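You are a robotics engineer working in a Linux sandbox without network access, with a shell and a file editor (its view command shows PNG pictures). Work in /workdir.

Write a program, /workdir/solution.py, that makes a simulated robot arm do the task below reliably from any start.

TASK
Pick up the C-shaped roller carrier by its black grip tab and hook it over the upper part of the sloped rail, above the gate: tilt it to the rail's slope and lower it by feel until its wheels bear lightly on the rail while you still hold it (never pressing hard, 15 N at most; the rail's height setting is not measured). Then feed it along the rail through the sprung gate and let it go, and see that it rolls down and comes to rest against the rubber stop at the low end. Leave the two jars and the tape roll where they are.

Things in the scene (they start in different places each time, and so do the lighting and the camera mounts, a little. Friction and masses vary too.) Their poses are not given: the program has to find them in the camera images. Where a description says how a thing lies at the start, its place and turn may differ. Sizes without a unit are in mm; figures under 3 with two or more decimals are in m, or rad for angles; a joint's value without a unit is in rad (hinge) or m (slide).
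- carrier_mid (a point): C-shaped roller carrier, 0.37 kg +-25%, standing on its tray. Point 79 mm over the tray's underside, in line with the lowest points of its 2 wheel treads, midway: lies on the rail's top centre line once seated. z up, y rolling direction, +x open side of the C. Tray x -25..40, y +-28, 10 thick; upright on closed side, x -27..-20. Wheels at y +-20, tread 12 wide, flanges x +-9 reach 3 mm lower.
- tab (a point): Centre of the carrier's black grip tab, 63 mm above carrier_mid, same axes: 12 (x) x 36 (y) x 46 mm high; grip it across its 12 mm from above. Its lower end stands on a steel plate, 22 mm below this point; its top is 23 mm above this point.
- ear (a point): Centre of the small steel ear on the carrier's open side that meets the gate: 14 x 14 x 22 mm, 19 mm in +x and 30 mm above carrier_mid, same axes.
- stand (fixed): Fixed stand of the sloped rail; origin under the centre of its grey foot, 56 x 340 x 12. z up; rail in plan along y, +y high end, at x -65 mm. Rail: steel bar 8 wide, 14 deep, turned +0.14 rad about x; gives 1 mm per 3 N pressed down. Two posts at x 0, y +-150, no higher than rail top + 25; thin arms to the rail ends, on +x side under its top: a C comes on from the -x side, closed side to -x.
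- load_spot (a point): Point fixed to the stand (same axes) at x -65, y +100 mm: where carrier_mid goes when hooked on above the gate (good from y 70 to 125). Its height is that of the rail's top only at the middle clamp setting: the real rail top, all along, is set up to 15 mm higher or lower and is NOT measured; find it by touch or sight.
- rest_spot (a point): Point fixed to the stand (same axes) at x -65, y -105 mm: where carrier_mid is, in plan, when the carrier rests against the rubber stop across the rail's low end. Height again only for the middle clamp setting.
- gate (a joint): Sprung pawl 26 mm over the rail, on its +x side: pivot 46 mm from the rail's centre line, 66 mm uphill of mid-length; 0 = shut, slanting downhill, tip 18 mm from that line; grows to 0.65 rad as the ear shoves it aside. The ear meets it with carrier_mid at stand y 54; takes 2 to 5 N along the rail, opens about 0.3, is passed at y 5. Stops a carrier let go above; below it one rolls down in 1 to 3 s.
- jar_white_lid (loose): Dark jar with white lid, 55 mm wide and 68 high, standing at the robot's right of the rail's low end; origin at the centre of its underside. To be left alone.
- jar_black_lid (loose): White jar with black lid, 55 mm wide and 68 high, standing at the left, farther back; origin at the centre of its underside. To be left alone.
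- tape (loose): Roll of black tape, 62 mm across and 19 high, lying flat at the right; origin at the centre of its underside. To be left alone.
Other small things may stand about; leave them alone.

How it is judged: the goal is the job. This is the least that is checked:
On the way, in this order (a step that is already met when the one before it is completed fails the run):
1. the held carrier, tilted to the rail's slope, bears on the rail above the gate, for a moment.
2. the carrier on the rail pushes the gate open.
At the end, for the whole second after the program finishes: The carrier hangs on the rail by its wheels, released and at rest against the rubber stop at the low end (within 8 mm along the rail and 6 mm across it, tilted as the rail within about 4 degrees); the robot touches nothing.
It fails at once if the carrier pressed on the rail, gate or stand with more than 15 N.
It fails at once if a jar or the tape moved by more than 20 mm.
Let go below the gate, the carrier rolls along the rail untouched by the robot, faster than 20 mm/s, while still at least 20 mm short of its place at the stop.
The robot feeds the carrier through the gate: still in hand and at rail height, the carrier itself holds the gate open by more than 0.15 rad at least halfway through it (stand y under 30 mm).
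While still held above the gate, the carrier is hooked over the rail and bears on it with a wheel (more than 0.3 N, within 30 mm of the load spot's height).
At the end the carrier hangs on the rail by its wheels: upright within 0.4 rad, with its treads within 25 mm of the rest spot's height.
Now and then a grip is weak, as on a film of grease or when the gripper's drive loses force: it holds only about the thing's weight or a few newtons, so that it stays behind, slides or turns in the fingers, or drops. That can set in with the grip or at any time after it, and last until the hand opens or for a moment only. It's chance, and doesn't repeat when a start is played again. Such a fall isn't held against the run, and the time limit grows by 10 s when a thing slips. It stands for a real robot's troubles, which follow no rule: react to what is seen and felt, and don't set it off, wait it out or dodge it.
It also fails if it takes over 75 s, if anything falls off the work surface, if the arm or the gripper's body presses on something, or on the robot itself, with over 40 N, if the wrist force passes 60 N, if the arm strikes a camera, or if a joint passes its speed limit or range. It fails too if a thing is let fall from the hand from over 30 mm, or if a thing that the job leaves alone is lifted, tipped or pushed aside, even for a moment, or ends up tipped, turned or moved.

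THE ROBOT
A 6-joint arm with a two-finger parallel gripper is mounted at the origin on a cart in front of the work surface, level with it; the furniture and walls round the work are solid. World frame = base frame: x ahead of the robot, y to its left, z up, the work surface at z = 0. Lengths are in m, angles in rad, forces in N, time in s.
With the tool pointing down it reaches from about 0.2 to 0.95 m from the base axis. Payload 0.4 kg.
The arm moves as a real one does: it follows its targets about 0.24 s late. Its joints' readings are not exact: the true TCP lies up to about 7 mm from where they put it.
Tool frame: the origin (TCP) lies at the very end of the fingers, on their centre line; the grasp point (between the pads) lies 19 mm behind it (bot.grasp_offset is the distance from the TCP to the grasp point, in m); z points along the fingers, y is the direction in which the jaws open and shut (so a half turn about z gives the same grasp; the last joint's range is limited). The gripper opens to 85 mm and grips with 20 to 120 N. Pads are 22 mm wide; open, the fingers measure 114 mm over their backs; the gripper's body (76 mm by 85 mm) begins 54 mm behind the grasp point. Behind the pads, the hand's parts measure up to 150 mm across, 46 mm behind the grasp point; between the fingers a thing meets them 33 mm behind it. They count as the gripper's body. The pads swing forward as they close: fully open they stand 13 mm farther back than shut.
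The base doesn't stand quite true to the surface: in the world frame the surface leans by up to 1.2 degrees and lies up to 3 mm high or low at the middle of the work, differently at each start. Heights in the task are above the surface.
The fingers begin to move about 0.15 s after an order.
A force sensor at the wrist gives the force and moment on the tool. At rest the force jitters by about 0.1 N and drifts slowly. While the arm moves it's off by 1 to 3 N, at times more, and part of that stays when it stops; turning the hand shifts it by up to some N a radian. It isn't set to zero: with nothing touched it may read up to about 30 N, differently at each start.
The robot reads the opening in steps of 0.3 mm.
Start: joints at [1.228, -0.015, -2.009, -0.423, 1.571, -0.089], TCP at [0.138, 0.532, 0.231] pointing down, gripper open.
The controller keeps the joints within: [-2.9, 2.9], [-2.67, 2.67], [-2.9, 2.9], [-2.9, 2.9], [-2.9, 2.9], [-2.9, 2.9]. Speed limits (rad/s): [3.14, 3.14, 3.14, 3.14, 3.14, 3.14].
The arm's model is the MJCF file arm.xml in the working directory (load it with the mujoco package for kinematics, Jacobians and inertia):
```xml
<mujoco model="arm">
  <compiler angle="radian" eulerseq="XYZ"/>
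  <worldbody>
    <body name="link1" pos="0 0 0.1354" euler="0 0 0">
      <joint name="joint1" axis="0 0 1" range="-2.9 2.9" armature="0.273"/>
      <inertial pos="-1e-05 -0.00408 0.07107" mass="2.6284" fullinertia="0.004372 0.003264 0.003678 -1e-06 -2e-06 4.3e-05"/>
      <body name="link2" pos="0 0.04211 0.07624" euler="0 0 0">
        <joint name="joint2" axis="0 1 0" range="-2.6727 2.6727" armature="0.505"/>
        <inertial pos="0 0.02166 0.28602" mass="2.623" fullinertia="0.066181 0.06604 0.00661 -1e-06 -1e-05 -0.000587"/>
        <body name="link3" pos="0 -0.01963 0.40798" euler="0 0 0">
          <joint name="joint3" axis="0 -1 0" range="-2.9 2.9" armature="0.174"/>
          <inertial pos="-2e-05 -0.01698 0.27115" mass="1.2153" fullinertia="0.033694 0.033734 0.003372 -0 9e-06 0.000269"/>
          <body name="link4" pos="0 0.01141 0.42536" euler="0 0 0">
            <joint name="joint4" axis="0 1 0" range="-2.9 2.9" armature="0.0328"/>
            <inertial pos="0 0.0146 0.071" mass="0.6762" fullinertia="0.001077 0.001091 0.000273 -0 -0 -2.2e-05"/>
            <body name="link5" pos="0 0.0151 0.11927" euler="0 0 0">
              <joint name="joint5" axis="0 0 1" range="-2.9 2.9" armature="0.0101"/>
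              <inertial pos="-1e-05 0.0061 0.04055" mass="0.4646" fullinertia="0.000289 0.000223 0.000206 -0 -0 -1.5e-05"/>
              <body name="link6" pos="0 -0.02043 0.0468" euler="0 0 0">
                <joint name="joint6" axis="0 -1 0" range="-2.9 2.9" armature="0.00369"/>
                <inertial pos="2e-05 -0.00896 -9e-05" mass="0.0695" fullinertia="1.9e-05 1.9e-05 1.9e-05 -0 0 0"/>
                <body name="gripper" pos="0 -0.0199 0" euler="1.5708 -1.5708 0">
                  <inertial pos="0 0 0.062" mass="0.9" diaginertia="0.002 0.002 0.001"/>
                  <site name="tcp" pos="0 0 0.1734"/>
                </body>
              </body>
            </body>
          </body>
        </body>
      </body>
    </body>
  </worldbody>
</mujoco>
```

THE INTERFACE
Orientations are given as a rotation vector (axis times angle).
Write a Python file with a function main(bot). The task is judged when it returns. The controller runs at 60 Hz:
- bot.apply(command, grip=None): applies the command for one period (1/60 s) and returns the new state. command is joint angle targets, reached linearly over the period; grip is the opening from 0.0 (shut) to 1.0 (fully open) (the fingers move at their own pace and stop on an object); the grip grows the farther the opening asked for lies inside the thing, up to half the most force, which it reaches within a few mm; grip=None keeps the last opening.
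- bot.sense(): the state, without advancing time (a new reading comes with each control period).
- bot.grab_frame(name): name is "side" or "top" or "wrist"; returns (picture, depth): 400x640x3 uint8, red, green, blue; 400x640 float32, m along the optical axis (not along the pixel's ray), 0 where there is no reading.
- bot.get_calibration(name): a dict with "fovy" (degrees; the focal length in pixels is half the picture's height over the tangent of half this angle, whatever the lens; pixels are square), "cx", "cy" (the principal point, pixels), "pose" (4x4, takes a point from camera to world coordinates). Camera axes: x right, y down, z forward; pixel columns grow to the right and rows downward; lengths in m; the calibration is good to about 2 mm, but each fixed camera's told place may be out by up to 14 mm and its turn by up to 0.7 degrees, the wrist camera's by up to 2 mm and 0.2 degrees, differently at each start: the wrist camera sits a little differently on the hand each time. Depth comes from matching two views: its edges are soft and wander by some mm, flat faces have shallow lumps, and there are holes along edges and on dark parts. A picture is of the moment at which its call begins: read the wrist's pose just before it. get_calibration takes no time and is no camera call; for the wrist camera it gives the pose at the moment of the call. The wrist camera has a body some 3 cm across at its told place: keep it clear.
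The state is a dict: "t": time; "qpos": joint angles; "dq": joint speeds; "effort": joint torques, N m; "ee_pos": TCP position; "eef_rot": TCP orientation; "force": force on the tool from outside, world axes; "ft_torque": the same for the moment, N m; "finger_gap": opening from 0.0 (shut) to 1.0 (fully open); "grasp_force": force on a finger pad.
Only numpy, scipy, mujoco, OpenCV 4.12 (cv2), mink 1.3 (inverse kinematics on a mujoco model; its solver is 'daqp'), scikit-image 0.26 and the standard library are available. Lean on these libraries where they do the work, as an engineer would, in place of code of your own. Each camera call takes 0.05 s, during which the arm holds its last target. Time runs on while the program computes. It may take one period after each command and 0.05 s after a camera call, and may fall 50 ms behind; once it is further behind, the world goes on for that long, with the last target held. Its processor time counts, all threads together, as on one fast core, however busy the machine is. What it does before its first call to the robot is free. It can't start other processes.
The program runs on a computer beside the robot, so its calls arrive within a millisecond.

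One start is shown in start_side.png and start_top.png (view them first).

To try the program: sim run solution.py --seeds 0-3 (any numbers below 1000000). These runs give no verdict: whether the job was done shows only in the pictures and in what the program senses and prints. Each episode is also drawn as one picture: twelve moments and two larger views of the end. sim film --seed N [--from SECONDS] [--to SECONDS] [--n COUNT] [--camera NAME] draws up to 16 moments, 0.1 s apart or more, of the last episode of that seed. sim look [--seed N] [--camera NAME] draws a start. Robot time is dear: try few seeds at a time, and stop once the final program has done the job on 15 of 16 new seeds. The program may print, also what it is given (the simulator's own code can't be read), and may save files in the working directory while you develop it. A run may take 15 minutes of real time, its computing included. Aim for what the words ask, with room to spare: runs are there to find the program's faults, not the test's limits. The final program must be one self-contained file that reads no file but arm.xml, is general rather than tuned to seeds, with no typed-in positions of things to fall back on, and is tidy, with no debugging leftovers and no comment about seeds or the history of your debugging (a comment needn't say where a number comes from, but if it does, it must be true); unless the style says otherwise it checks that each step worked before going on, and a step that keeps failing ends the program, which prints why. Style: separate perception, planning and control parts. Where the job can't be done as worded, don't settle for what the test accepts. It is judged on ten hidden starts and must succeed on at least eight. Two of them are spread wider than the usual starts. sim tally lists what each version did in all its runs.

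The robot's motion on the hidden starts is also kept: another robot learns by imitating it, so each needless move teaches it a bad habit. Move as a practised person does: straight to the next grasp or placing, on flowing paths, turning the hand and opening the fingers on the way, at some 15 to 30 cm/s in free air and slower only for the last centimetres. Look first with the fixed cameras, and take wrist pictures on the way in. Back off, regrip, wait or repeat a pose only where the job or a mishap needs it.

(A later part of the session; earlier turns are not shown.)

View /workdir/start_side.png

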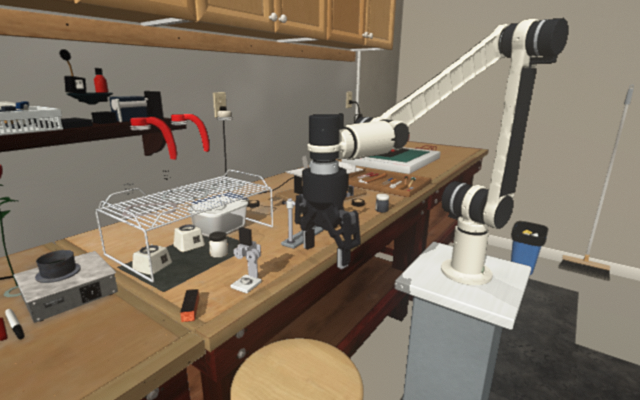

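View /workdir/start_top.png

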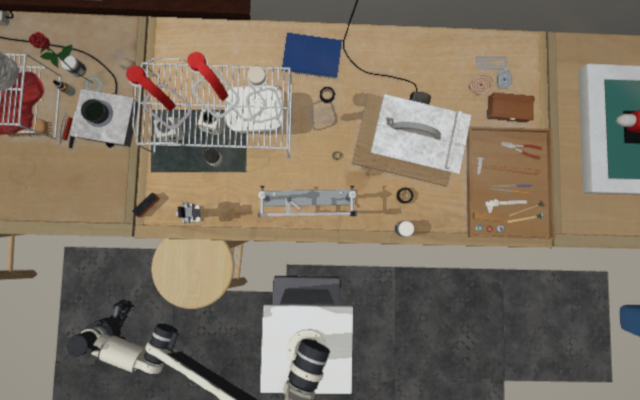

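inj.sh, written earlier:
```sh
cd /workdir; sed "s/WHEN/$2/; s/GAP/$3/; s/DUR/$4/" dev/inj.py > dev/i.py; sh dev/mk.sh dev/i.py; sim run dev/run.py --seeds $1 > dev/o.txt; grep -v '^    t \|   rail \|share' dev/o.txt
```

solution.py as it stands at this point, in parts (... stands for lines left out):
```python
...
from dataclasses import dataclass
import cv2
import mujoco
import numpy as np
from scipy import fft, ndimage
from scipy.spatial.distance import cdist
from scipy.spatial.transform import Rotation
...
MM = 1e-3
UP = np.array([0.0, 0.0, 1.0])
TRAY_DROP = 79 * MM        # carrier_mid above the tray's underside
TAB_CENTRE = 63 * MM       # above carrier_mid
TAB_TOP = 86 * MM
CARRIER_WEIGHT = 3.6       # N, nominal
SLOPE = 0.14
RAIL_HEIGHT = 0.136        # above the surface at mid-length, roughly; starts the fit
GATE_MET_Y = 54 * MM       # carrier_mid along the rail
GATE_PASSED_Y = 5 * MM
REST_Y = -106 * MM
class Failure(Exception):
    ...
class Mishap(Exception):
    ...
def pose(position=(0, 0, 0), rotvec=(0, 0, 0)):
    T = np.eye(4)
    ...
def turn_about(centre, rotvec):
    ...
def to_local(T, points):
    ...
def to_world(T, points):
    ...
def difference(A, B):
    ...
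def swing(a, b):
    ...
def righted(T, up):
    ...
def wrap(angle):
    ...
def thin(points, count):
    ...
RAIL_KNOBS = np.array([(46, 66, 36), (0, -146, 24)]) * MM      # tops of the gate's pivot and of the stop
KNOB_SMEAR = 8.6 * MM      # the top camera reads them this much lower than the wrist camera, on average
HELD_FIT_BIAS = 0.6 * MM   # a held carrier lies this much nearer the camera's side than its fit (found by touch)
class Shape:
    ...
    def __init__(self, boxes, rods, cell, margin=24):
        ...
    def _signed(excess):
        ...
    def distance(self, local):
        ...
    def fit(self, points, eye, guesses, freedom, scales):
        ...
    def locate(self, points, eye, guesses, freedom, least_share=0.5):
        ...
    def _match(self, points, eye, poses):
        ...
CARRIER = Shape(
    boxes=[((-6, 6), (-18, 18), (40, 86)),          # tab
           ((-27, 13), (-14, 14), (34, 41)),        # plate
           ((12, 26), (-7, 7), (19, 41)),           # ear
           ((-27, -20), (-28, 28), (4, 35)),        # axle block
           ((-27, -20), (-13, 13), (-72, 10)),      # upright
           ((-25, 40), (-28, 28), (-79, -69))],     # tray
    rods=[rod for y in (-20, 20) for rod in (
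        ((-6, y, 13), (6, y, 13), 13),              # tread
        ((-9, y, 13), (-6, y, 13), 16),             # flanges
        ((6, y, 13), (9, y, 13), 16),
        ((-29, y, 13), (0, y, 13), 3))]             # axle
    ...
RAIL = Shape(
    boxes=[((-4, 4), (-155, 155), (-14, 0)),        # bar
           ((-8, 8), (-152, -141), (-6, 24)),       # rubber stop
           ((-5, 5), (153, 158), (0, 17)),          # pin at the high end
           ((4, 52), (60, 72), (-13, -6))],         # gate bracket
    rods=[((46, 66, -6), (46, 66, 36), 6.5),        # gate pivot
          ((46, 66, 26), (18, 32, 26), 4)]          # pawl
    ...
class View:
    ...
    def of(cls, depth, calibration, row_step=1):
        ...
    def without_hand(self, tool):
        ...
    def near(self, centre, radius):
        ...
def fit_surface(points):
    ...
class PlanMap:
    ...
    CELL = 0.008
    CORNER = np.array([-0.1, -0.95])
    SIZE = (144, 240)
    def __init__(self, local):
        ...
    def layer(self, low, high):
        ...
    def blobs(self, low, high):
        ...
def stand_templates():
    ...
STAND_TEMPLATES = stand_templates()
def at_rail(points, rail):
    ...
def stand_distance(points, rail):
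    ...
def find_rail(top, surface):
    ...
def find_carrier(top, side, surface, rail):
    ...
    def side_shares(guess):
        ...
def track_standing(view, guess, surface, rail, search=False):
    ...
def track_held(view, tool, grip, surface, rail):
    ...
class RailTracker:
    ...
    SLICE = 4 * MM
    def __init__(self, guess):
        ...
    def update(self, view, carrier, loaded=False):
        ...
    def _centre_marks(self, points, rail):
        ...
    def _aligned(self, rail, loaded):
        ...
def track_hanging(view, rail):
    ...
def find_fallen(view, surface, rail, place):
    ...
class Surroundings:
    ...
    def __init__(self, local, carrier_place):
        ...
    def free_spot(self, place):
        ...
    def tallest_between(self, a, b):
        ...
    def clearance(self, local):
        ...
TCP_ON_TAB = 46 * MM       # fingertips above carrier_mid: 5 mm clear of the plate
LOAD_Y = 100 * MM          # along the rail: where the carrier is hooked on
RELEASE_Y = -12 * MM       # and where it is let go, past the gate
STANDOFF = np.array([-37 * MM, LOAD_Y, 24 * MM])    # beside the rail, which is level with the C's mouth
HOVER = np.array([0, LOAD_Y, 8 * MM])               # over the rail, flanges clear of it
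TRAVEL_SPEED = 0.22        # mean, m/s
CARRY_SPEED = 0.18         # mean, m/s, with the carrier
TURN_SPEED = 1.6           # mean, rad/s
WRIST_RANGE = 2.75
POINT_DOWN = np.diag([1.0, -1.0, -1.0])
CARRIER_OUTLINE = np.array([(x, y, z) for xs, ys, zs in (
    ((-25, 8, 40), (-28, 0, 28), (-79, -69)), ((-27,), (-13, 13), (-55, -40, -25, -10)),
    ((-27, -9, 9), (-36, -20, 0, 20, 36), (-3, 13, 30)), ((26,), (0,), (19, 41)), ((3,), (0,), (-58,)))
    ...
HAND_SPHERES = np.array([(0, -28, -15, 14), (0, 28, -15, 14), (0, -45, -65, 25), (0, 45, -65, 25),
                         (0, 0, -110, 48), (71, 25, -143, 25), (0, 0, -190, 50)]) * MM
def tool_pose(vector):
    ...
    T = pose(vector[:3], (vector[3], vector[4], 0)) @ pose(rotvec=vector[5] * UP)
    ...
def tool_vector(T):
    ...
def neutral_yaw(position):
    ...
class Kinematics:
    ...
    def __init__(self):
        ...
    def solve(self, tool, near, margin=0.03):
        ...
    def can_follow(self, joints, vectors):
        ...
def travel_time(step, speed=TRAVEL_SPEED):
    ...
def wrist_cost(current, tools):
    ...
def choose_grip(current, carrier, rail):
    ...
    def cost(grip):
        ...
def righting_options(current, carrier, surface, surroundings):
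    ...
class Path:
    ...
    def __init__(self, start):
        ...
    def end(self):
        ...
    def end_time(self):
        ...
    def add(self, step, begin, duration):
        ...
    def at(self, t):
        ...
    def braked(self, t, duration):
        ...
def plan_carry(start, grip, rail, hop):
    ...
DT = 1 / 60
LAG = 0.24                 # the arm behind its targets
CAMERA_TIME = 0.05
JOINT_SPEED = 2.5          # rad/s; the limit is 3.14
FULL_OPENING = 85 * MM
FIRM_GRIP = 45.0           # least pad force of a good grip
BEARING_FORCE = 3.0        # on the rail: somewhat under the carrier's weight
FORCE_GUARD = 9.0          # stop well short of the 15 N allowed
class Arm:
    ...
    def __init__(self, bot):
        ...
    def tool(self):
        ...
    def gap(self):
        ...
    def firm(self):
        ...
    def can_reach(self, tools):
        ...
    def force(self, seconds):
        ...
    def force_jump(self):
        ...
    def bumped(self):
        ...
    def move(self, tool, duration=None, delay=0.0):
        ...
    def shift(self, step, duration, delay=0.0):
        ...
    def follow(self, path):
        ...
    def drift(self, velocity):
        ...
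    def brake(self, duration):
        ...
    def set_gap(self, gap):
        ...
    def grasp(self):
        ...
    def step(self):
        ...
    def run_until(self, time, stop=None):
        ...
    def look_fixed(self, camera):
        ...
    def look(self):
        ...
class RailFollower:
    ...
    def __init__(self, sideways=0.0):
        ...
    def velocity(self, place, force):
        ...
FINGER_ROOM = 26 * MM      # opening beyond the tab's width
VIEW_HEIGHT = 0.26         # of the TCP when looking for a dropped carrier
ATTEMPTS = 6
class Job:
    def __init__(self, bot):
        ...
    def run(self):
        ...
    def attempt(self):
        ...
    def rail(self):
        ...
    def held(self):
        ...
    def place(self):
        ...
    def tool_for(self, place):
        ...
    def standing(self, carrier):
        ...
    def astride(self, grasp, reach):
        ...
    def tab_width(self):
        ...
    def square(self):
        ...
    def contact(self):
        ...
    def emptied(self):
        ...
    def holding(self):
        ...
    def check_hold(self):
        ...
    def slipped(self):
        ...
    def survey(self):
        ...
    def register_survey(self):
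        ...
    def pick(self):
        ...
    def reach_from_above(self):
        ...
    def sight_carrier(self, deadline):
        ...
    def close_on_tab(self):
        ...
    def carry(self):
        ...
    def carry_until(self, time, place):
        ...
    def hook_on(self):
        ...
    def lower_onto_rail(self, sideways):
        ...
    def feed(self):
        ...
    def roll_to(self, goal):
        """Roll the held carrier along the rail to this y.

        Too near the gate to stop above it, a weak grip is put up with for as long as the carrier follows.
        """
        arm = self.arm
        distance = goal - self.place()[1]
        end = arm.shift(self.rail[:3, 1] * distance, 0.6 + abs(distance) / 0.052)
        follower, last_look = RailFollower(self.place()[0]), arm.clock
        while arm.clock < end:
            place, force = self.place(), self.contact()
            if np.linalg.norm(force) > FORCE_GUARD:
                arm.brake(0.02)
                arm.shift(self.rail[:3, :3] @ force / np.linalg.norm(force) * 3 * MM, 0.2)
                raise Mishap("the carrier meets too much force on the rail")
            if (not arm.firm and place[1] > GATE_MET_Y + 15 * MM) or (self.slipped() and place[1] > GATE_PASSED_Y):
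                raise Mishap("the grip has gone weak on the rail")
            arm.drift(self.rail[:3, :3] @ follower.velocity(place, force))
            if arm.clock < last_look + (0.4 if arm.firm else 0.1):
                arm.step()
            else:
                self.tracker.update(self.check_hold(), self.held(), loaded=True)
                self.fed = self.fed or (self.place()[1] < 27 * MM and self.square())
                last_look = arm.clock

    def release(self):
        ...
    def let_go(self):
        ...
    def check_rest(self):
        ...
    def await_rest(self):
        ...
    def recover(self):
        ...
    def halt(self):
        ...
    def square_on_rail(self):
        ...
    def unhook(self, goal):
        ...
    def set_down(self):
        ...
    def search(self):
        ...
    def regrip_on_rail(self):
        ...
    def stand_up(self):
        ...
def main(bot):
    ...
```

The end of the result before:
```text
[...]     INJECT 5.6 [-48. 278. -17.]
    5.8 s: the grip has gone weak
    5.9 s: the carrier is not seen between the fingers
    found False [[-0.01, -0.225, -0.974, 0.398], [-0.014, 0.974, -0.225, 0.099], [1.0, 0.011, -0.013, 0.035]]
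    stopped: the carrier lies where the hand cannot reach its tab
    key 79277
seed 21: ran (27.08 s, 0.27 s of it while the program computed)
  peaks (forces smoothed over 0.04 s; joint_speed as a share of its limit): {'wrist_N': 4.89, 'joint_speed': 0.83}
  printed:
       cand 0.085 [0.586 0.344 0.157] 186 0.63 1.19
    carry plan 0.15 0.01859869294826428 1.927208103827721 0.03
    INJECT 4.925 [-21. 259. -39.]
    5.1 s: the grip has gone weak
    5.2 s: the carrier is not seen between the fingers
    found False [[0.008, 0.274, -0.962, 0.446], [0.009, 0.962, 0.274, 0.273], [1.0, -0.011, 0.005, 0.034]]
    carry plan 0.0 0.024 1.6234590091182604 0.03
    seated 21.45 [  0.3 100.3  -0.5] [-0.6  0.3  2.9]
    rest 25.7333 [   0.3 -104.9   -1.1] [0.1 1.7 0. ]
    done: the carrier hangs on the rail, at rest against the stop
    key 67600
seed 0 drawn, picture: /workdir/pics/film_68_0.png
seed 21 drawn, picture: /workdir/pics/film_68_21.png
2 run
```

```bash
cd /workdir; sed -i 's/self.fed = self.fed or (self.place()\[1\] < 27 \* MM and self.square())/self.fed = self.fed or (self.place()[1] < 27 * MM and self.square() and self.holding())/' dev/src.py; sh dev/inj.sh 22,16 'j.hanging and p[1]<.047' 20 9; awk 'length>120{print FILENAME": "FNR": "length}' solution.py; sed -n '/^# Planning/,$p' solution.py | head -330
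```

```bash
cd /workdir; sed -n '/^# The job/,$p' solution.py
```

```text
seed 22: ran (31.52 s, 0.08 s of it while the program computed)
  peaks (forces smoothed over 0.04 s; joint_speed as a share of its limit): {'wrist_N': 7.39, 'joint_speed': 0.6}
  printed:
       cand 0.085 [0.515 0.452 0.154] 161 0.78 1.53
    carry plan 0.0 0.01834472514444941 3.301905579505243 0.03
    3.5 s: the grip has gone weak
    carry plan 0.0 0.018277952598751545 3.303053552244897 0.03
    5.6 s: the grip has gone weak
    carry plan 0.0 0.018284242087841036 3.305540678585883 0.03
    seated 13.3333 [ 0.3 99.7 -1.1] [-0.5  0.4  3.4]
    INJECT 14.9833 [ 0. 46. -1.]
    15.4 s: the grip has gone weak on the rail
    found True [[0.999, -0.04, -0.018, 0.51], [0.038, 0.99, -0.135, -0.21], [0.023, 0.134, 0.991, 0.127]]
    seated 25.9 [ 0.3 99.9 -0.6] [-0.  -0.1  3. ]
    rest 30.1667 [ 1.00e-01 -1.06e+02 -6.00e-01] [ 0.  -0.  -0.1]
    done: the carrier hangs on the rail, at rest against the stop
    key 06416
seed 16: ran (25.74 s, 0.07 s of it while the program computed)
  peaks (forces smoothed over 0.04 s; joint_speed as a share of its limit): {'wrist_N': 4.33, 'joint_speed': 0.47}
  printed:
       cand 0.085 [0.428 0.435 0.159] 176 0.7 1.41
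    carry plan 0.0 0.018186367890907867 1.94991700935375 0.03
    seated 7.4417 [  0.4 100.2  -0.8] [-0.  -0.4  2.7]
    INJECT 9.0917 [-1. 46. -1.]
    9.4 s: the grip has gone weak on the rail
    found True [[0.998, 0.053, -0.013, 0.443], [-0.055, 0.99, -0.133, 0.02], [0.005, 0.133, 0.991, 0.135]]
    seated 20.1083 [  0.3 100.3  -0.5] [0.3 0.6 3. ]
    rest 24.3917 [ 1.000e-01 -1.053e+02 -8.000e-01] [ 0.2  0.2 -0.2]
    done: the carrier hangs on the rail, at rest against the stop
    key 41524
seed 16 drawn, picture: /workdir/pics/film_70_16.png
seed 22 drawn, picture: /workdir/pics/film_70_22.png
2 run
# Planning
# ======================================================================================

TCP_ON_TAB = 46 * MM       # fingertips above carrier_mid: 5 mm clear of the plate
LOAD_Y = 100 * MM          # along the rail: where the carrier is hooked on
RELEASE_Y = -12 * MM       # and where it is let go, past the gate
STANDOFF = np.array([-37 * MM, LOAD_Y, 24 * MM])    # beside the rail, which is level with the C's mouth
HOVER = np.array([0, LOAD_Y, 8 * MM])               # over the rail, flanges clear of it
TRAVEL_SPEED = 0.22        # mean, m/s
CARRY_SPEED = 0.18         # mean, m/s, with the carrier
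TURN_SPEED = 1.6           # mean, rad/s
WRIST_RANGE = 2.75
POINT_DOWN = np.diag([1.0, -1.0, -1.0])

CARRIER_OUTLINE = np.array([(x, y, z) for xs, ys, zs in (
    ((-25, 8, 40), (-28, 0, 28), (-79, -69)), ((-27,), (-13, 13), (-55, -40, -25, -10)),
    ((-27, -9, 9), (-36, -20, 0, 20, 36), (-3, 13, 30)), ((26,), (0,), (19, 41)), ((3,), (0,), (-58,)))
    for x in xs for y in ys for z in zs]) * MM

# The hand, camera and wrist as spheres in the tool's frame: x, y, z, radius.
HAND_SPHERES = np.array([(0, -28, -15, 14), (0, 28, -15, 14), (0, -45, -65, 25), (0, 45, -65, 25),
                         (0, 0, -110, 48), (71, 25, -143, 25), (0, 0, -190, 50)]) * MM


def tool_pose(vector):
    """Tool pose from (x, y, z, tilt about x, tilt about y, yaw)."""
    T = pose(vector[:3], (vector[3], vector[4], 0)) @ pose(rotvec=vector[5] * UP)
    T[:3, :3] = T[:3, :3] @ POINT_DOWN
    return T


def tool_vector(T):
    """Inverse of tool_pose, with the yaw unwrapped to suit the last joint."""
    tilt = swing(UP, -T[:3, 2])
    heading = Rotation.from_rotvec(-tilt).apply(T[:3, 0])
    middle = neutral_yaw(T[:3, 3])
    return np.r_[T[:3, 3], tilt[:2], middle + wrap(np.arctan2(heading[1], heading[0]) - middle)]


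def neutral_yaw(position):
    """Tool yaw at which the last joint is at the middle of its range."""
    return np.arctan2(position[1], position[0]) - np.arcsin(0.049 / max(np.hypot(*position[:2]), 0.1))


class Kinematics:
    """Inverse kinematics that stays on the branch it starts from."""

    def __init__(self):
        self.model = mujoco.MjModel.from_xml_path("arm.xml")
        self.data = mujoco.MjData(self.model)

    def solve(self, tool, near, margin=0.03):
        """Joint angles for a tool pose close to that of the angles `near`; None if out of range."""
        joints, jacobian = near.copy(), np.zeros((6, 6))
        for _ in range(8):
            self.data.qpos[:] = joints
            mujoco.mj_kinematics(self.model, self.data)
            turn = Rotation.from_matrix(tool[:3, :3] @ self.data.site_xmat[0].reshape(3, 3).T).as_rotvec()
            error = np.r_[tool[:3, 3] - self.data.site_xpos[0], turn]
            if np.abs(error).max() < 2e-5:
                return joints if (np.abs(joints) < self.model.jnt_range[:, 1] - margin).all() else None
            mujoco.mj_comPos(self.model, self.data)
            mujoco.mj_jacSite(self.model, self.data, jacobian[:3], jacobian[3:], 0)
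            joints += np.linalg.solve(jacobian.T @ jacobian + 1e-5 * np.eye(6), jacobian.T @ error)
        return None

    def can_follow(self, joints, vectors):
        """Whether straight strokes through these tool vectors stay well inside the joints' ranges."""
        for start, end in zip(vectors, vectors[1:]):
            for vector in np.linspace(start, end, 7)[1:]:
                joints = self.solve(tool_pose(vector), joints, margin=0.15)
                if joints is None:
                    return False
        return True


def travel_time(step, speed=TRAVEL_SPEED):
    return 0.3 + max(np.linalg.norm(step[:3]) / speed, np.linalg.norm(step[3:]) / TURN_SPEED)


def wrist_cost(current, tools):
    """How far the wrist turns on its way through these tool poses; huge beyond its range."""
    vectors = [tool_vector(tool) for tool in tools]
    excess = sum(max(0, abs(v[5] - neutral_yaw(v)) - WRIST_RANGE) for v in vectors)
    return np.abs(np.diff([current[5]] + [v[5] for v in vectors])).sum() + 100 * excess


def choose_grip(current, carrier, rail):
    """Of the two grips from above, the one that reaches the rail with less turning.

    In a close call the one wins that has the camera downhill, where it sees more of the rail.
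    """
    def cost(grip):
        return wrist_cost(current, [carrier @ grip, rail @ pose(HOVER) @ grip]) + 0.5 * grip[1, 0]
    return min((tool_pose([0, 0, TCP_ON_TAB, 0, 0, yaw]) for yaw in (np.pi / 2, -np.pi / 2)), key=cost)


def righting_options(current, carrier, surface, surroundings):
    """Ways to stand a lying carrier up that leave the hand room, best first: (slanted grip, upright pose)."""
    rise = carrier[:3, :3].T @ surface[:3, 2]
    upright = righted(carrier, surface[:3, 2])
    spot = surroundings.free_spot(to_local(surface, to_world(carrier, TAB_CENTRE * UP)))
    upright[:3, 3] = to_world(surface, (*spot, TRAY_DROP))
    jaw = np.eye(3)[np.abs(rise[:2]).argmin()]
    towards_top = np.sign(np.cross(UP, rise) @ jaw)
    options = []
    for slant in (0.4, 0.6, 0.8, 1.0, 1.2):
        for yaw in np.array([0, np.pi]) + np.pi / 2 * jaw[0]:
            grip = turn_about(0.067 * UP, towards_top * slant * jaw) @ tool_pose([0, 0, 0.055, 0, 0, yaw])
            tools = [carrier @ grip, upright @ grip]
            room = min((surroundings.clearance(to_local(surface, to_world(tool, HAND_SPHERES[:, :3])))
                        - HAND_SPHERES[:, 3]).min() for tool in tools)
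            cost = wrist_cost(current, tools)
            if room > 0.003 and cost < 15:
                options.append((0.1 * cost + abs(slant - 0.8) - 40 * min(room, 0.02), grip))
    return [(grip, upright) for _, grip in sorted(options, key=lambda option: option[0])]


class Path:
    """A path of tool vectors as a sum of smooth strokes, which may overlap and be added on the move."""

    def __init__(self, start):
        self.start = np.array(start, float)
        self.strokes = []

    @property
    def end(self):
        return self.start + sum(step for step, _, _ in self.strokes)

    @property
    def end_time(self):
        return max((begin + duration for _, begin, duration in self.strokes), default=0)

    def add(self, step, begin, duration):
        self.strokes.append((np.array(step, float), begin, duration))

    def at(self, t):
        return self.start + sum(step * (1 - np.cos(np.pi * min(max((t - begin) / duration, 0), 1))) / 2
                                for step, begin, duration in self.strokes)

    def braked(self, t, duration):
        """A path that takes over at time t and comes to rest within `duration`."""
        step = (self.at(t) - self.at(t - 0.01)) / 0.01 * 4 * duration / np.pi
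        path = Path(self.at(t) - step / 2)
        path.add(step, t - duration, 2 * duration)
        return path


def plan_carry(start, grip, rail, hop):
    """Lift by `hop`, then rise, turn and bring the carrier round the rail's high end to the standoff.

    The stroke along the rail is held back for just as long as it takes to clear the stand.
    Returns None if no such path does.
    """
    step = tool_vector(rail @ pose(STANDOFF) @ grip) - start
    lift = np.r_[0, 0, min(hop, step[2]), 0, 0, 0]
    rise, tilt, turn = (step - lift) * (0, 0, 1, 0, 0, 0), step * (0, 0, 0, 1, 1, 0), step * (0, 0, 0, 0, 0, 1)
    across = np.r_[rail[:2, 0] * min(rail[:2, 0] @ step[:2], 0), 0, 0, 0, 0]
    along = step * (1, 1, 0, 0, 0, 0) - across
    lift_time = 0.35 + lift[2] / 0.12
    begin, turn_time = 0.6 * lift_time, travel_time(turn)
    best_clearance, best = -1, None
    for wait in np.arange(0, 2.1, 0.15):
        path = Path(start)
        duration = max(turn_time - wait, travel_time(along, CARRY_SPEED), 0.9)
        path.add(lift, 0, lift_time)
        path.add(turn, begin, max(turn_time, wait + 0.5 * duration))
        path.add(across, begin, max(travel_time(across), wait + 0.6 * duration))
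        path.add(rise, max(begin, begin + wait + 0.65 * duration - 1.1), 1.1)
        path.add(along, begin + wait, duration)
        path.add(tilt, begin + wait + duration - 0.9, 0.9)
        outlines = [to_world(tool_pose(path.at(t)) @ np.linalg.inv(grip), CARRIER_OUTLINE)
                    for t in np.arange(lift_time, path.end_time, 0.08)]
        clearance = stand_distance(np.vstack(outlines), rail).min()
        if clearance > best_clearance + MM:
            best_clearance, best = clearance, path
        if clearance > 0.016:
            break
    return best if best_clearance > 3 * MM else None


# ======================================================================================
# Control
# ======================================================================================

DT = 1 / 60
LAG = 0.24                 # the arm behind its targets
CAMERA_TIME = 0.05
JOINT_SPEED = 2.5          # rad/s; the limit is 3.14
FULL_OPENING = 85 * MM
FIRM_GRIP = 45.0           # least pad force of a good grip
BEARING_FORCE = 3.0        # on the rail: somewhat under the carrier's weight
FORCE_GUARD = 9.0          # stop well short of the 15 N allowed


class Arm:
    """Follows a Path one control period at a time and keeps the latest readings."""

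    def __init__(self, bot):
        self.kinematics = Kinematics()
        self.bot = bot
        self.state = bot.sense()
        self.joints = self.state["qpos"].copy()
        self.path = Path(tool_vector(self.tool))
        self.clock = 0.0
        self.missed = 0.0       # path time to make up for, round a camera call
        self.opening = None
        self.least_grip = FIRM_GRIP
        self.forces = [self.state["force"]]

    @property
    def tool(self):
        return pose(self.state["ee_pos"], self.state["eef_rot"])

    @property
    def gap(self):
        return self.state["finger_gap"] * FULL_OPENING

    @property
    def firm(self):
        return self.state["grasp_force"] > self.least_grip

    def can_reach(self, tools):
        return self.kinematics.can_follow(self.joints, [tool_vector(self.tool), *map(tool_vector, tools)])

    def force(self, seconds):
        """Mean wrist force over the last moments."""
        return np.mean(self.forces[-max(1, round(seconds / DT)):], 0)

    def force_jump(self):
        return self.force(0.05) - np.mean(self.forces[-40:-10] or self.forces, 0)

    def bumped(self):
        return np.linalg.norm(self.force_jump()) > FORCE_GUARD

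    def move(self, tool, duration=None, delay=0.0):
        """Add a stroke that makes the path end at this tool pose. Returns the time at which it ends."""
        step = tool_vector(tool) - self.path.end
        duration = duration or travel_time(step)
        self.path.add(step, self.clock + delay, duration)
        return self.clock + delay + duration

    def shift(self, step, duration, delay=0.0):
        self.path.add(np.r_[step, 0, 0, 0], self.clock + delay, duration)
        return self.clock + delay + duration

    def follow(self, path):
        """Add the strokes of a path planned from time 0. Returns the time at which it ends."""
        for step, begin, duration in path.strokes:
            self.path.add(step, self.clock + begin, duration)
        return self.clock + path.end_time

    def drift(self, velocity):
        """Displace the whole path at this velocity for one period."""
        self.path.start[:3] += np.multiply(velocity, DT)

    def brake(self, duration):
        self.path = self.path.braked(self.clock, duration)

    def set_gap(self, gap):
        self.opening = gap / FULL_OPENING

    def grasp(self):
        """Shut the fingers. The grip counts as firm while the pads keep most of the force they reach now."""
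        self.opening, self.least_grip = 0.0, FIRM_GRIP
        self.run_until(self.clock + 0.9, lambda: self.firm)
        self.run_until(self.clock + 1.5 * DT)
        self.least_grip = max(FIRM_GRIP, 0.88 * self.state["grasp_force"])

    def step(self):
        """One control period. The path's clock slows down where a joint would go too fast."""
        period, self.missed = DT + self.missed, 0.0
        joints = self.kinematics.solve(tool_pose(self.path.at(self.clock + period)), self.joints)
        if joints is None:
            raise Failure("the path leads beyond the arm's range")
        share = min(1.0, JOINT_SPEED * period / max(np.abs(joints - self.joints).max(), 1e-9))
        self.clock += share * period
        self.joints = self.joints + share * (joints - self.joints)
        self.state = self.bot.apply(self.joints, self.opening)
        self.forces.append(self.state["force"])

    def run_until(self, time, stop=None):
        """Follow the path up to this time. Returns False if `stop` ends it sooner."""
        while self.clock < time:
            self.step()
            if stop is not None and stop():
                return False
        return True

    def look_fixed(self, camera):
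        return View.of(self.bot.grab_frame(camera)[1], self.bot.get_calibration(camera))

    def look(self):
        """A wrist picture and the tool's pose in it. The path runs on evenly across the pause."""
        self.missed += CAMERA_TIME / 2
        self.step()
        tool, calibration = self.tool, self.bot.get_calibration("wrist")
        depth = self.bot.grab_frame("wrist")[1]
        view = View.of(depth, calibration, row_step=3).without_hand(tool)
        self.missed = CAMERA_TIME / 2
        return view, tool


class RailFollower:
    """Keeps the held carrier's wheels centred on the rail and bearing on it lightly."""

    def __init__(self, sideways=0.0):
        self.sideways = sideways    # where across the rail the carrier is aimed

    def velocity(self, place, force):
        """Correction in the rail's frame. It gives way to a flange's push, but not to the gate's."""
        in_gate = GATE_PASSED_Y - 3 * MM < place[1] < GATE_MET_Y + 6 * MM
        give = 1.0 * MM * (force[0] - np.clip(force[0], -4.5 if in_gate else -1.5, 1.5))
        self.sideways += give * DT
        return np.array([give + 1.2 * (self.sideways - place[0]), 0, 1.2 * MM * (force[2] - BEARING_FORCE)])


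# ======================================================================================
# The job
# ======================================================================================

FINGER_ROOM = 26 * MM      # opening beyond the tab's width
VIEW_HEIGHT = 0.26         # of the TCP when looking for a dropped carrier
ATTEMPTS = 6


class Job:
    def __init__(self, bot):
        self.arm = Arm(bot)
        self.surface = self.surroundings = self.tracker = None
```

```text
# The job
# ======================================================================================

FINGER_ROOM = 26 * MM      # opening beyond the tab's width
VIEW_HEIGHT = 0.26         # of the TCP when looking for a dropped carrier
ATTEMPTS = 6


class Job:
    def __init__(self, bot):
        self.arm = Arm(bot)
        self.surface = self.surroundings = self.tracker = None
        self.carrier = None         # pose while it is not in the hand
        self.grip = None            # as last seen
        self.settled_grip = None    # as seen when it was taken, to measure slip against
        self.free_force = None      # wrist reading with the carrier hanging free in the hand
        self.hanging = False        # the carrier is on the rail
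        self.seated = False         # it has borne on the rail above the gate while held
        self.fed = False            # it has been more than half way through the gate while held

    def run(self):
        self.survey()
        for _ in range(ATTEMPTS):
            try:
                self.attempt()
                return
            except Mishap as mishap:
                print(f"{self.arm.state['t']:.1f} s: {mishap}")
                self.recover()
        raise Failure(f"no success in {ATTEMPTS} attempts")

    def attempt(self):
        if not self.hanging:
            if not self.standing(self.carrier):
                self.stand_up()
            self.pick()
            self.carry()
            self.hook_on()
        elif self.fed and to_local(self.rail, self.carrier[:3, 3])[1] < REST_Y + 6 * MM:
            return self.check_rest()
        else:
            self.regrip_on_rail()
            if self.place()[1] < GATE_MET_Y - 20 * MM and not self.fed:     # it ran into the gate unheld
                self.hanging = False
                self.unhook(LOAD_Y)
                self.hook_on()
        self.feed()
        self.release()
        self.carrier = self.await_rest()
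        self.check_rest()

    # ---- what is known -----------------------------------------------------------------

    @property
    def rail(self):
        return self.tracker.frame

    def held(self):
        """The held carrier's pose, from the joints' readings."""
        return self.arm.tool @ np.linalg.inv(self.grip)

    def place(self):
        """The held carrier's place in the rail's frame."""
        return to_local(self.rail, self.held()[:3, 3])

    def tool_for(self, place):
        return self.rail @ pose(place) @ self.grip

    def standing(self, carrier):
        return carrier[:3, 2] @ self.surface[:3, 2] > np.cos(0.25)

    def astride(self, grasp, reach):
        """Whether the open fingers are already on either side of the tab, within `reach` of this grasp."""
        along, across, _ = np.abs(to_local(grasp, self.arm.path.end[:3]))
        return along < reach and across < 8 * MM and difference(self.arm.tool, grasp)[1] < 0.3

    def tab_width(self):
        """Between the fingers, in the present grip."""
        return (12 if abs(self.grip[0, 1]) > 0.7 else 36) * MM

    def square(self):
        """Whether the held carrier sits on the rail with both wheels."""
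        distance, angle = difference(self.rail @ pose((0, self.place()[1], -1 * MM)), self.held())
        return distance < 3.5 * MM and angle < 0.05

    def contact(self):
        """Force on the held carrier from what it touches, in the rail's axes."""
        return (self.arm.force(0.06) - self.free_force) @ self.rail[:3, :3]

    def emptied(self):
        return self.arm.gap < 7 * MM

    def holding(self):
        arm = self.arm
        return arm.opening == 0 and arm.state["grasp_force"] > 1 and abs(arm.gap - self.tab_width()) < 3 * MM

    def check_hold(self):
        """Take a wrist picture and update the grip from it. Returns the picture."""
        view, tool = self.arm.look()
        grip = None if self.emptied() else track_held(view, tool, self.grip, self.surface, self.rail)
        if grip is None:
            raise Mishap("the carrier is not seen between the fingers")
        self.grip = grip
        return view

    def slipped(self):
        distance, angle = difference(self.settled_grip, self.grip)
        return distance > 3 * MM or angle > 0.05

    # ---- the steps ---------------------------------------------------------------------

    def survey(self):
        """Find the surface, the rail and the carrier with the fixed cameras."""
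        for _ in range(3):
            top, side = self.arm.look_fixed("top"), self.arm.look_fixed("side")
            self.surface = fit_surface(top.points)
            rail = None if self.surface is None else find_rail(top, self.surface)
            self.carrier = None if rail is None else find_carrier(top, side, self.surface, rail)
            if self.carrier is not None:
                self.tracker = RailTracker(rail)
                self.top_points = to_local(self.surface, top.points)
                self.top_carrier, self.top_rail = (np.linalg.inv(self.surface) @ T for T in (self.carrier, self.rail))
                return
        raise Failure("the fixed cameras do not show the " + ("stand" if rail is None else "carrier"))

    def register_survey(self):
        """Shift all that the top camera saw by its error at the carrier, now seen from close by."""
        error = np.r_[(to_local(self.surface, self.carrier[:3, 3]) - self.top_carrier[:3, 3])[:2], 0]
        self.tracker = RailTracker(self.surface @ pose(error) @ self.top_rail)
        self.surroundings = Surroundings(self.top_points + error, self.top_carrier[:3, 3] + error)

    def pick(self):
        """Reach over the standing carrier, correcting by wrist pictures on the way, and grip its tab."""
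        arm = self.arm
        self.grip = choose_grip(arm.path.end, self.carrier, self.rail)
        arm.set_gap(self.tab_width() + FINGER_ROOM)
        if self.astride(self.carrier @ self.grip, reach=0.02):
            arm.move(self.carrier @ self.grip)
        else:
            self.reach_from_above()
        if self.surroundings is None:
            self.register_survey()
        self.close_on_tab()

    def reach_from_above(self):
        arm = self.arm
        arrival = arm.move(self.carrier @ pose(0.08 * UP) @ self.grip)
        arm.run_until(arrival - 0.75)
        self.sight_carrier(arrival + 1.0)
        self.grip = choose_grip(arm.path.end, self.carrier, self.rail)
        corrected = arm.move(self.carrier @ pose(0.08 * UP) @ self.grip)
        descent = max(arrival - 0.4, corrected - 0.25)
        arm.move(self.carrier @ self.grip, 1.05, descent - arm.clock)
        while arm.clock < descent + 0.1:
            arm.run_until(arm.clock + 0.3)
            seen = track_standing(arm.look()[0], self.carrier, self.surface, self.rail)
            if seen is not None:
                if difference(seen, self.carrier)[1] > 0.3:
                    raise Mishap("the pictures disagree on how the carrier is turned")
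                self.carrier = seen
                arm.move(self.carrier @ self.grip, 0.4)

    def sight_carrier(self, deadline):
        """Take wrist pictures until one shows the standing carrier."""
        while self.arm.clock < deadline:
            view = self.arm.look()[0]
            surface = fit_surface(view.near(self.carrier[:3, 3], 0.3)) if self.surroundings is None else None
            if surface is not None:
                self.surface = surface
            guess = righted(self.carrier, self.surface[:3, 2])
            seen = track_standing(view, guess, self.surface, self.rail, search=True)
            if seen is not None:
                self.carrier = seen
                return
            self.arm.run_until(self.arm.clock + 0.15)
        raise Mishap("the carrier is not where it was expected")

    def close_on_tab(self):
        """Finish the reach, close the fingers and check that they hold the tab."""
        arm = self.arm
        if not arm.run_until(arm.path.end_time + 0.05, arm.bumped):
            raise Mishap("the fingers met something on the way in")
        arm.grasp()
        self.settled_grip = None
        if not (arm.firm and self.holding()):
            raise Mishap("no firm grip on the tab")
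        self.check_hold()
        self.settled_grip = self.grip

    def carry(self):
        """Bring the carrier beside the rail, watching both on the way."""
        arm = self.arm
        ends = to_local(self.surface, np.array([self.held()[:3, 3], to_world(self.rail, STANDOFF)]))
        hop = max(self.surroundings.tallest_between(*ends) + 0.02, 0.03)
        path = plan_carry(arm.path.end, self.grip, self.rail, hop)
        if path is None:
            raise Mishap("there is no clear way from here to the rail")
        arrival = arm.follow(path)
        self.carry_until(arrival - 0.2, STANDOFF)
        while not self.tracker.seen:
            if arm.clock > arrival + 1.5:
                raise Failure("the wrist camera does not show the rail")
            self.carry_until(arm.clock + 0.15, STANDOFF)

    def carry_until(self, time, place):
        """Follow the path up to this time, keeping its end at `place` as the pictures come in.

        Close to the rail a slipping carrier is still taken on: the rail is its nearest support.
        """
        arm = self.arm
        while arm.clock < time:
            beside_rail = self.tracker.seen and self.place()[1] < 0.19
            if not arm.run_until(min(arm.clock + 0.25, time),
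                                 lambda: arm.bumped() or self.emptied() or not (arm.firm or beside_rail)):
                raise Mishap("the carrier has met something" if arm.bumped() else "the grip has gone weak")
            view = self.check_hold()
            if self.slipped() and not beside_rail:
                raise Mishap("the grip has gone weak")
            self.tracker.update(view, self.held())
            arm.move(self.tool_for(place), 0.4)

    def hook_on(self):
        """Slide the C in over the rail and lower it by feel until its treads bear on it."""
        arm = self.arm
        arm.move(self.tool_for(STANDOFF * (0, 1, 1)), 0.65)
        self.carry_until(arm.move(self.tool_for(HOVER), 0.65, 0.3) - 0.1, HOVER)
        for sideways in (0, 2.5 * MM, -2.5 * MM):
            if sideways:
                print("the flanges stand on the rail; trying again")
                arm.move(self.tool_for(HOVER), 0.5)
                self.carry_until(arm.clock + 0.7, HOVER + (sideways, 0, 0))
            self.lower_onto_rail(sideways)
            self.check_hold()
            if self.place()[2] < 1.0 * MM:
                self.settled_grip = self.grip
                self.hanging, self.seated = True, arm.firm
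                return
        raise Mishap("the wheels do not settle on the rail")

    def lower_onto_rail(self, sideways):
        arm = self.arm
        self.free_force = arm.force(0.2)
        follower, deadline, borne = RailFollower(sideways), arm.clock + 5, 0
        while borne < 0.25:
            place, force = self.place(), self.contact()
            if arm.clock > deadline or self.emptied() or np.linalg.norm(force) > FORCE_GUARD:
                raise Mishap("the carrier does not come down on the rail as it should")
            if place[2] > 4 * MM and np.linalg.norm(force) < 2:
                self.free_force = arm.force(0.3)
            aimed = to_local(self.rail, (tool_pose(arm.path.end) @ np.linalg.inv(self.grip))[:3, 3])
            velocity = follower.velocity(place if arm.clock > arm.path.end_time + LAG else aimed, force)
            if force[2] < 1:    # faster while the pictures say that the rail is still some way down
                velocity[2] -= 2.5 * max(aimed[2] - 1 * MM, 0)
            arm.drift(self.rail[:3, :3] @ velocity)
            arm.step()
            borne = borne + DT if force[2] > BEARING_FORCE / 2 else 0

    def feed(self):
        """Roll the held carrier down the rail and through the gate."""
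        if not self.seated:
            self.roll_to(LOAD_Y - 15 * MM)
            self.seated = True
        self.roll_to(RELEASE_Y)
        self.check_hold()
        if self.place()[1] > GATE_PASSED_Y - 5 * MM or not self.square():
            raise Mishap("the carrier has not come squarely through the gate")

    def roll_to(self, goal):
        """Roll the held carrier along the rail to this y.

        Too near the gate to stop above it, a weak grip is put up with for as long as the carrier follows.
        """
        arm = self.arm
        distance = goal - self.place()[1]
        end = arm.shift(self.rail[:3, 1] * distance, 0.6 + abs(distance) / 0.052)
        follower, last_look = RailFollower(self.place()[0]), arm.clock
        while arm.clock < end:
            place, force = self.place(), self.contact()
            if np.linalg.norm(force) > FORCE_GUARD:
                arm.brake(0.02)
                arm.shift(self.rail[:3, :3] @ force / np.linalg.norm(force) * 3 * MM, 0.2)
                raise Mishap("the carrier meets too much force on the rail")
            if (not arm.firm and place[1] > GATE_MET_Y + 15 * MM) or (self.slipped() and place[1] > GATE_PASSED_Y):
                raise Mishap("the grip has gone weak on the rail")
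            arm.drift(self.rail[:3, :3] @ follower.velocity(place, force))
            if arm.clock < last_look + (0.4 if arm.firm else 0.1):
                arm.step()
            else:
                self.tracker.update(self.check_hold(), self.held(), loaded=True)
                self.fed = self.fed or (self.place()[1] < 27 * MM and self.square() and self.holding())
                last_look = arm.clock

    def release(self):
        """Open the fingers and draw the hand up to where its camera sees the stop."""
        arm = self.arm
        self.let_go()
        camera_uphill = arm.tool[:3, 0] @ self.rail[:3, 1] > 0
        arm.run_until(arm.shift(self.rail[:3, :3] @ (0, -0.045 * camera_uphill, 0.075), 0.8))

    def let_go(self):
        self.arm.set_gap(self.tab_width() + FINGER_ROOM)
        self.arm.run_until(self.arm.clock + 0.3)

    def check_rest(self):
        if self.carrier is None:
            raise Mishap("the carrier is not on the rail")
        distance, angle = difference(self.rail @ pose((0, REST_Y, 0)), self.carrier)
        if distance > 6 * MM or angle > 0.1:
            raise Mishap("the carrier has come to rest short of the stop or askew")

    def await_rest(self):
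        """The carrier's pose once it hangs still on the rail; None if it is not seen there."""
        deadline, last, misses = self.arm.clock + 7, None, 0
        while self.arm.clock < deadline and misses < 3:
            seen = track_hanging(self.arm.look()[0], self.rail)
            if seen is None:
                misses += 1
            elif last is not None and difference(last, seen)[0] < 1 * MM:
                return seen
            last = seen
            self.arm.run_until(self.arm.clock + 0.25)
        return last

    # ---- recovery ----------------------------------------------------------------------

    def recover(self):
        """Get the carrier out of the hand and at rest, on the surface or on the rail, and find it."""
        arm = self.arm
        self.halt()
        for _ in range(3):
            if not self.holding():
                break
            try:
                if self.hanging:
                    self.square_on_rail()
                    break
                x, y, z = self.place()
                if x > -0.06 and y < 0.17 and z > -0.02:
                    self.unhook(0.24)
                self.set_down()
                return
            except Mishap as mishap:
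                print(f"{arm.state['t']:.1f} s: {mishap}")
                self.halt()
        else:
            if self.holding():
                raise Failure("the carrier cannot be put down safely")
        self.let_go()
        self.search()

    def halt(self):
        """Stop, and back away from whatever the hand or the carrier has run into."""
        arm = self.arm
        if not arm.bumped():
            arm.brake(0.08)
            return
        push = arm.force_jump()
        arm.path = Path(tool_vector(arm.tool))
        arm.run_until(arm.shift(push / np.linalg.norm(push) * 5 * MM, 0.15) + 0.8)

    def square_on_rail(self):
        """Bring a carrier that has turned or lifted in the fingers back onto both wheels."""
        arm = self.arm
        for _ in range(4):
            arm.run_until(arm.path.end_time + LAG, arm.bumped)
            self.check_hold()
            if self.square():
                return
            arm.brake(0.02)
            arm.move(self.tool_for((0, self.place()[1], -0.5 * MM)), 0.5)
        raise Failure("the carrier will not sit squarely on the rail")

    def unhook(self, goal):
        """Lift the C off the rail, draw it out sideways and take it along the rail to this y."""
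        arm = self.arm
        x, y, _ = self.place()
        arm.move(self.tool_for((x, y, HOVER[2] + 2 * MM)), 0.5)
        arm.move(self.tool_for((STANDOFF[0], y, HOVER[2] + 2 * MM)), 0.7, 0.45)
        end = arm.move(self.tool_for((STANDOFF[0], goal, STANDOFF[2])), delay=1.0)
        if not arm.run_until(end - 0.2, lambda: arm.bumped() or self.emptied()):
            raise Mishap("the carrier could not be taken off the rail")

    def set_down(self):
        """Stand the held carrier back where it was, or else on the nearest free spot, and let go of it."""
        arm = self.arm
        aimed = tool_pose(arm.path.end) @ np.linalg.inv(self.grip)
        landing = righted(aimed, self.surface[:3, 2])
        spot = to_local(self.surface, landing[:3, 3])[:2]
        if not (self.standing(self.carrier) and np.linalg.norm((landing - self.carrier)[:2, 3]) < 0.01):
            spot = self.surroundings.free_spot(spot)
        landing[:3, 3] = to_world(self.surface, (*spot, TRAY_DROP + 0.5 * MM))
        drop = aimed[2, 3] - landing[2, 3]
        duration = arm.move(pose(drop * UP) @ landing @ self.grip) - arm.clock
        end = arm.move(landing @ self.grip, 0.35 + abs(drop) / 0.13, max(duration - 0.5, 0)) + LAG
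        while arm.clock < end and arm.run_until(arm.clock + 0.1, arm.bumped):
            self.check_hold()
            arm.move(landing @ self.grip, 0.25)
        arm.brake(0.02)
        if to_local(self.surface, self.held()[:3, 3])[2] > TRAY_DROP + 0.015:
            raise Failure("the carrier meets something on its way down to the surface")
        self.carrier = righted(self.held(), self.surface[:3, 2])
        self.let_go()
        if self.grip[2, 2] > -0.95:     # a slanted hand has to come off the tab before it can turn
            arm.run_until(arm.shift(-0.05 * arm.tool[:3, 2] + 0.03 * UP, 0.7) - 0.2)
        seen = track_standing(arm.look()[0], self.carrier, self.surface, self.rail)
        if seen is not None:
            self.carrier = seen

    def search(self):
        """Find the carrier, which is out of the hand, on the rail or on the surface round about."""
        arm = self.arm
        if self.hanging:
            self.carrier = self.await_rest()
            if self.carrier is not None:
                return
        start = arm.path.end
        arm.run_until(arm.shift(max(VIEW_HEIGHT - start[2], 0) * UP, 0.9))
        heading = np.array([np.cos(start[5]), np.sin(start[5])])
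        for back in (0, 0.12, -0.12):
            if back:
                arm.run_until(arm.move(tool_pose([*(start[:2] - back * heading), VIEW_HEIGHT, 0, 0, start[5]])))
            arm.run_until(arm.clock + LAG)
            view = arm.look()[0]
            self.hanging = self.tracker.seen and track_hanging(view, self.rail) is not None
            self.carrier = self.await_rest() if self.hanging else find_fallen(view, self.surface, self.rail, start)
            if self.carrier is not None:
                if not self.hanging:
                    self.seated = self.fed = False
                return
        raise Failure("the carrier is lost from sight")

    def regrip_on_rail(self):
        """Take the hanging carrier by its tab again."""
        arm = self.arm
        y = to_local(self.rail, self.carrier[:3, 3])[1]
        self.grip = pose((self.grip[0, 3], 0, 0)) @ choose_grip(arm.path.end, self.carrier, self.rail)
        arm.set_gap(self.tab_width() + FINGER_ROOM)
        if self.astride(self.tool_for((0, y, 0)), reach=0.06):
            arm.move(self.tool_for((0, y, 0)))
        else:
            duration = arm.move(self.tool_for((0, y, 0.06))) - arm.clock
            arm.move(self.tool_for((0, y, 0)), 0.8, max(duration - 0.2, 0))
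        arm.run_until(arm.path.end_time + LAG, arm.bumped)
        self.free_force = arm.force(0.1) - CARRIER_WEIGHT * UP
        self.close_on_tab()

    def stand_up(self):
        """Grip a lying carrier's tab at a slant, swing it upright and stand it on the surface."""
        arm = self.arm
        for self.grip, upright in righting_options(arm.path.end, self.carrier, self.surface, self.surroundings):
            ready = self.carrier @ self.grip @ pose(-0.05 * UP)
            over = pose((arm.path.end[2] - ready[2, 3]) * UP) @ ready
            if arm.can_reach([over, ready, self.carrier @ self.grip, pose(0.05 * UP) @ upright @ self.grip]):
                break
        else:
            raise Failure("the carrier lies where the hand cannot reach its tab")
        arm.set_gap(self.tab_width() + FINGER_ROOM)
        duration = arm.move(over) - arm.clock
        if not arm.run_until(arm.move(ready, delay=max(duration - 0.3, 0)) + LAG, arm.bumped):
            raise Mishap("the hand has met something")
        seen = find_fallen(arm.look()[0], self.surface, self.rail, self.carrier[:3, 3])
        if seen is not None and difference(seen, self.carrier)[1] < 0.2:
            self.carrier = seen
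        arm.move(self.carrier @ self.grip, 0.8)
        self.close_on_tab()
        raised = pose(0.03 * UP) @ upright @ self.grip
        arm.shift((raised[2, 3] - arm.path.end[2]) * UP, 1.6)
        if not arm.run_until(arm.move(raised, 2.0, 0.4), lambda: arm.bumped() or self.emptied()):
            raise Mishap("the carrier could not be swung upright")
        self.set_down()


def main(bot):
    try:
        Job(bot).run()
        print("done: the carrier hangs on the rail, at rest against the stop")
    except Failure as failure:
        print(f"stopped: {failure}")
```

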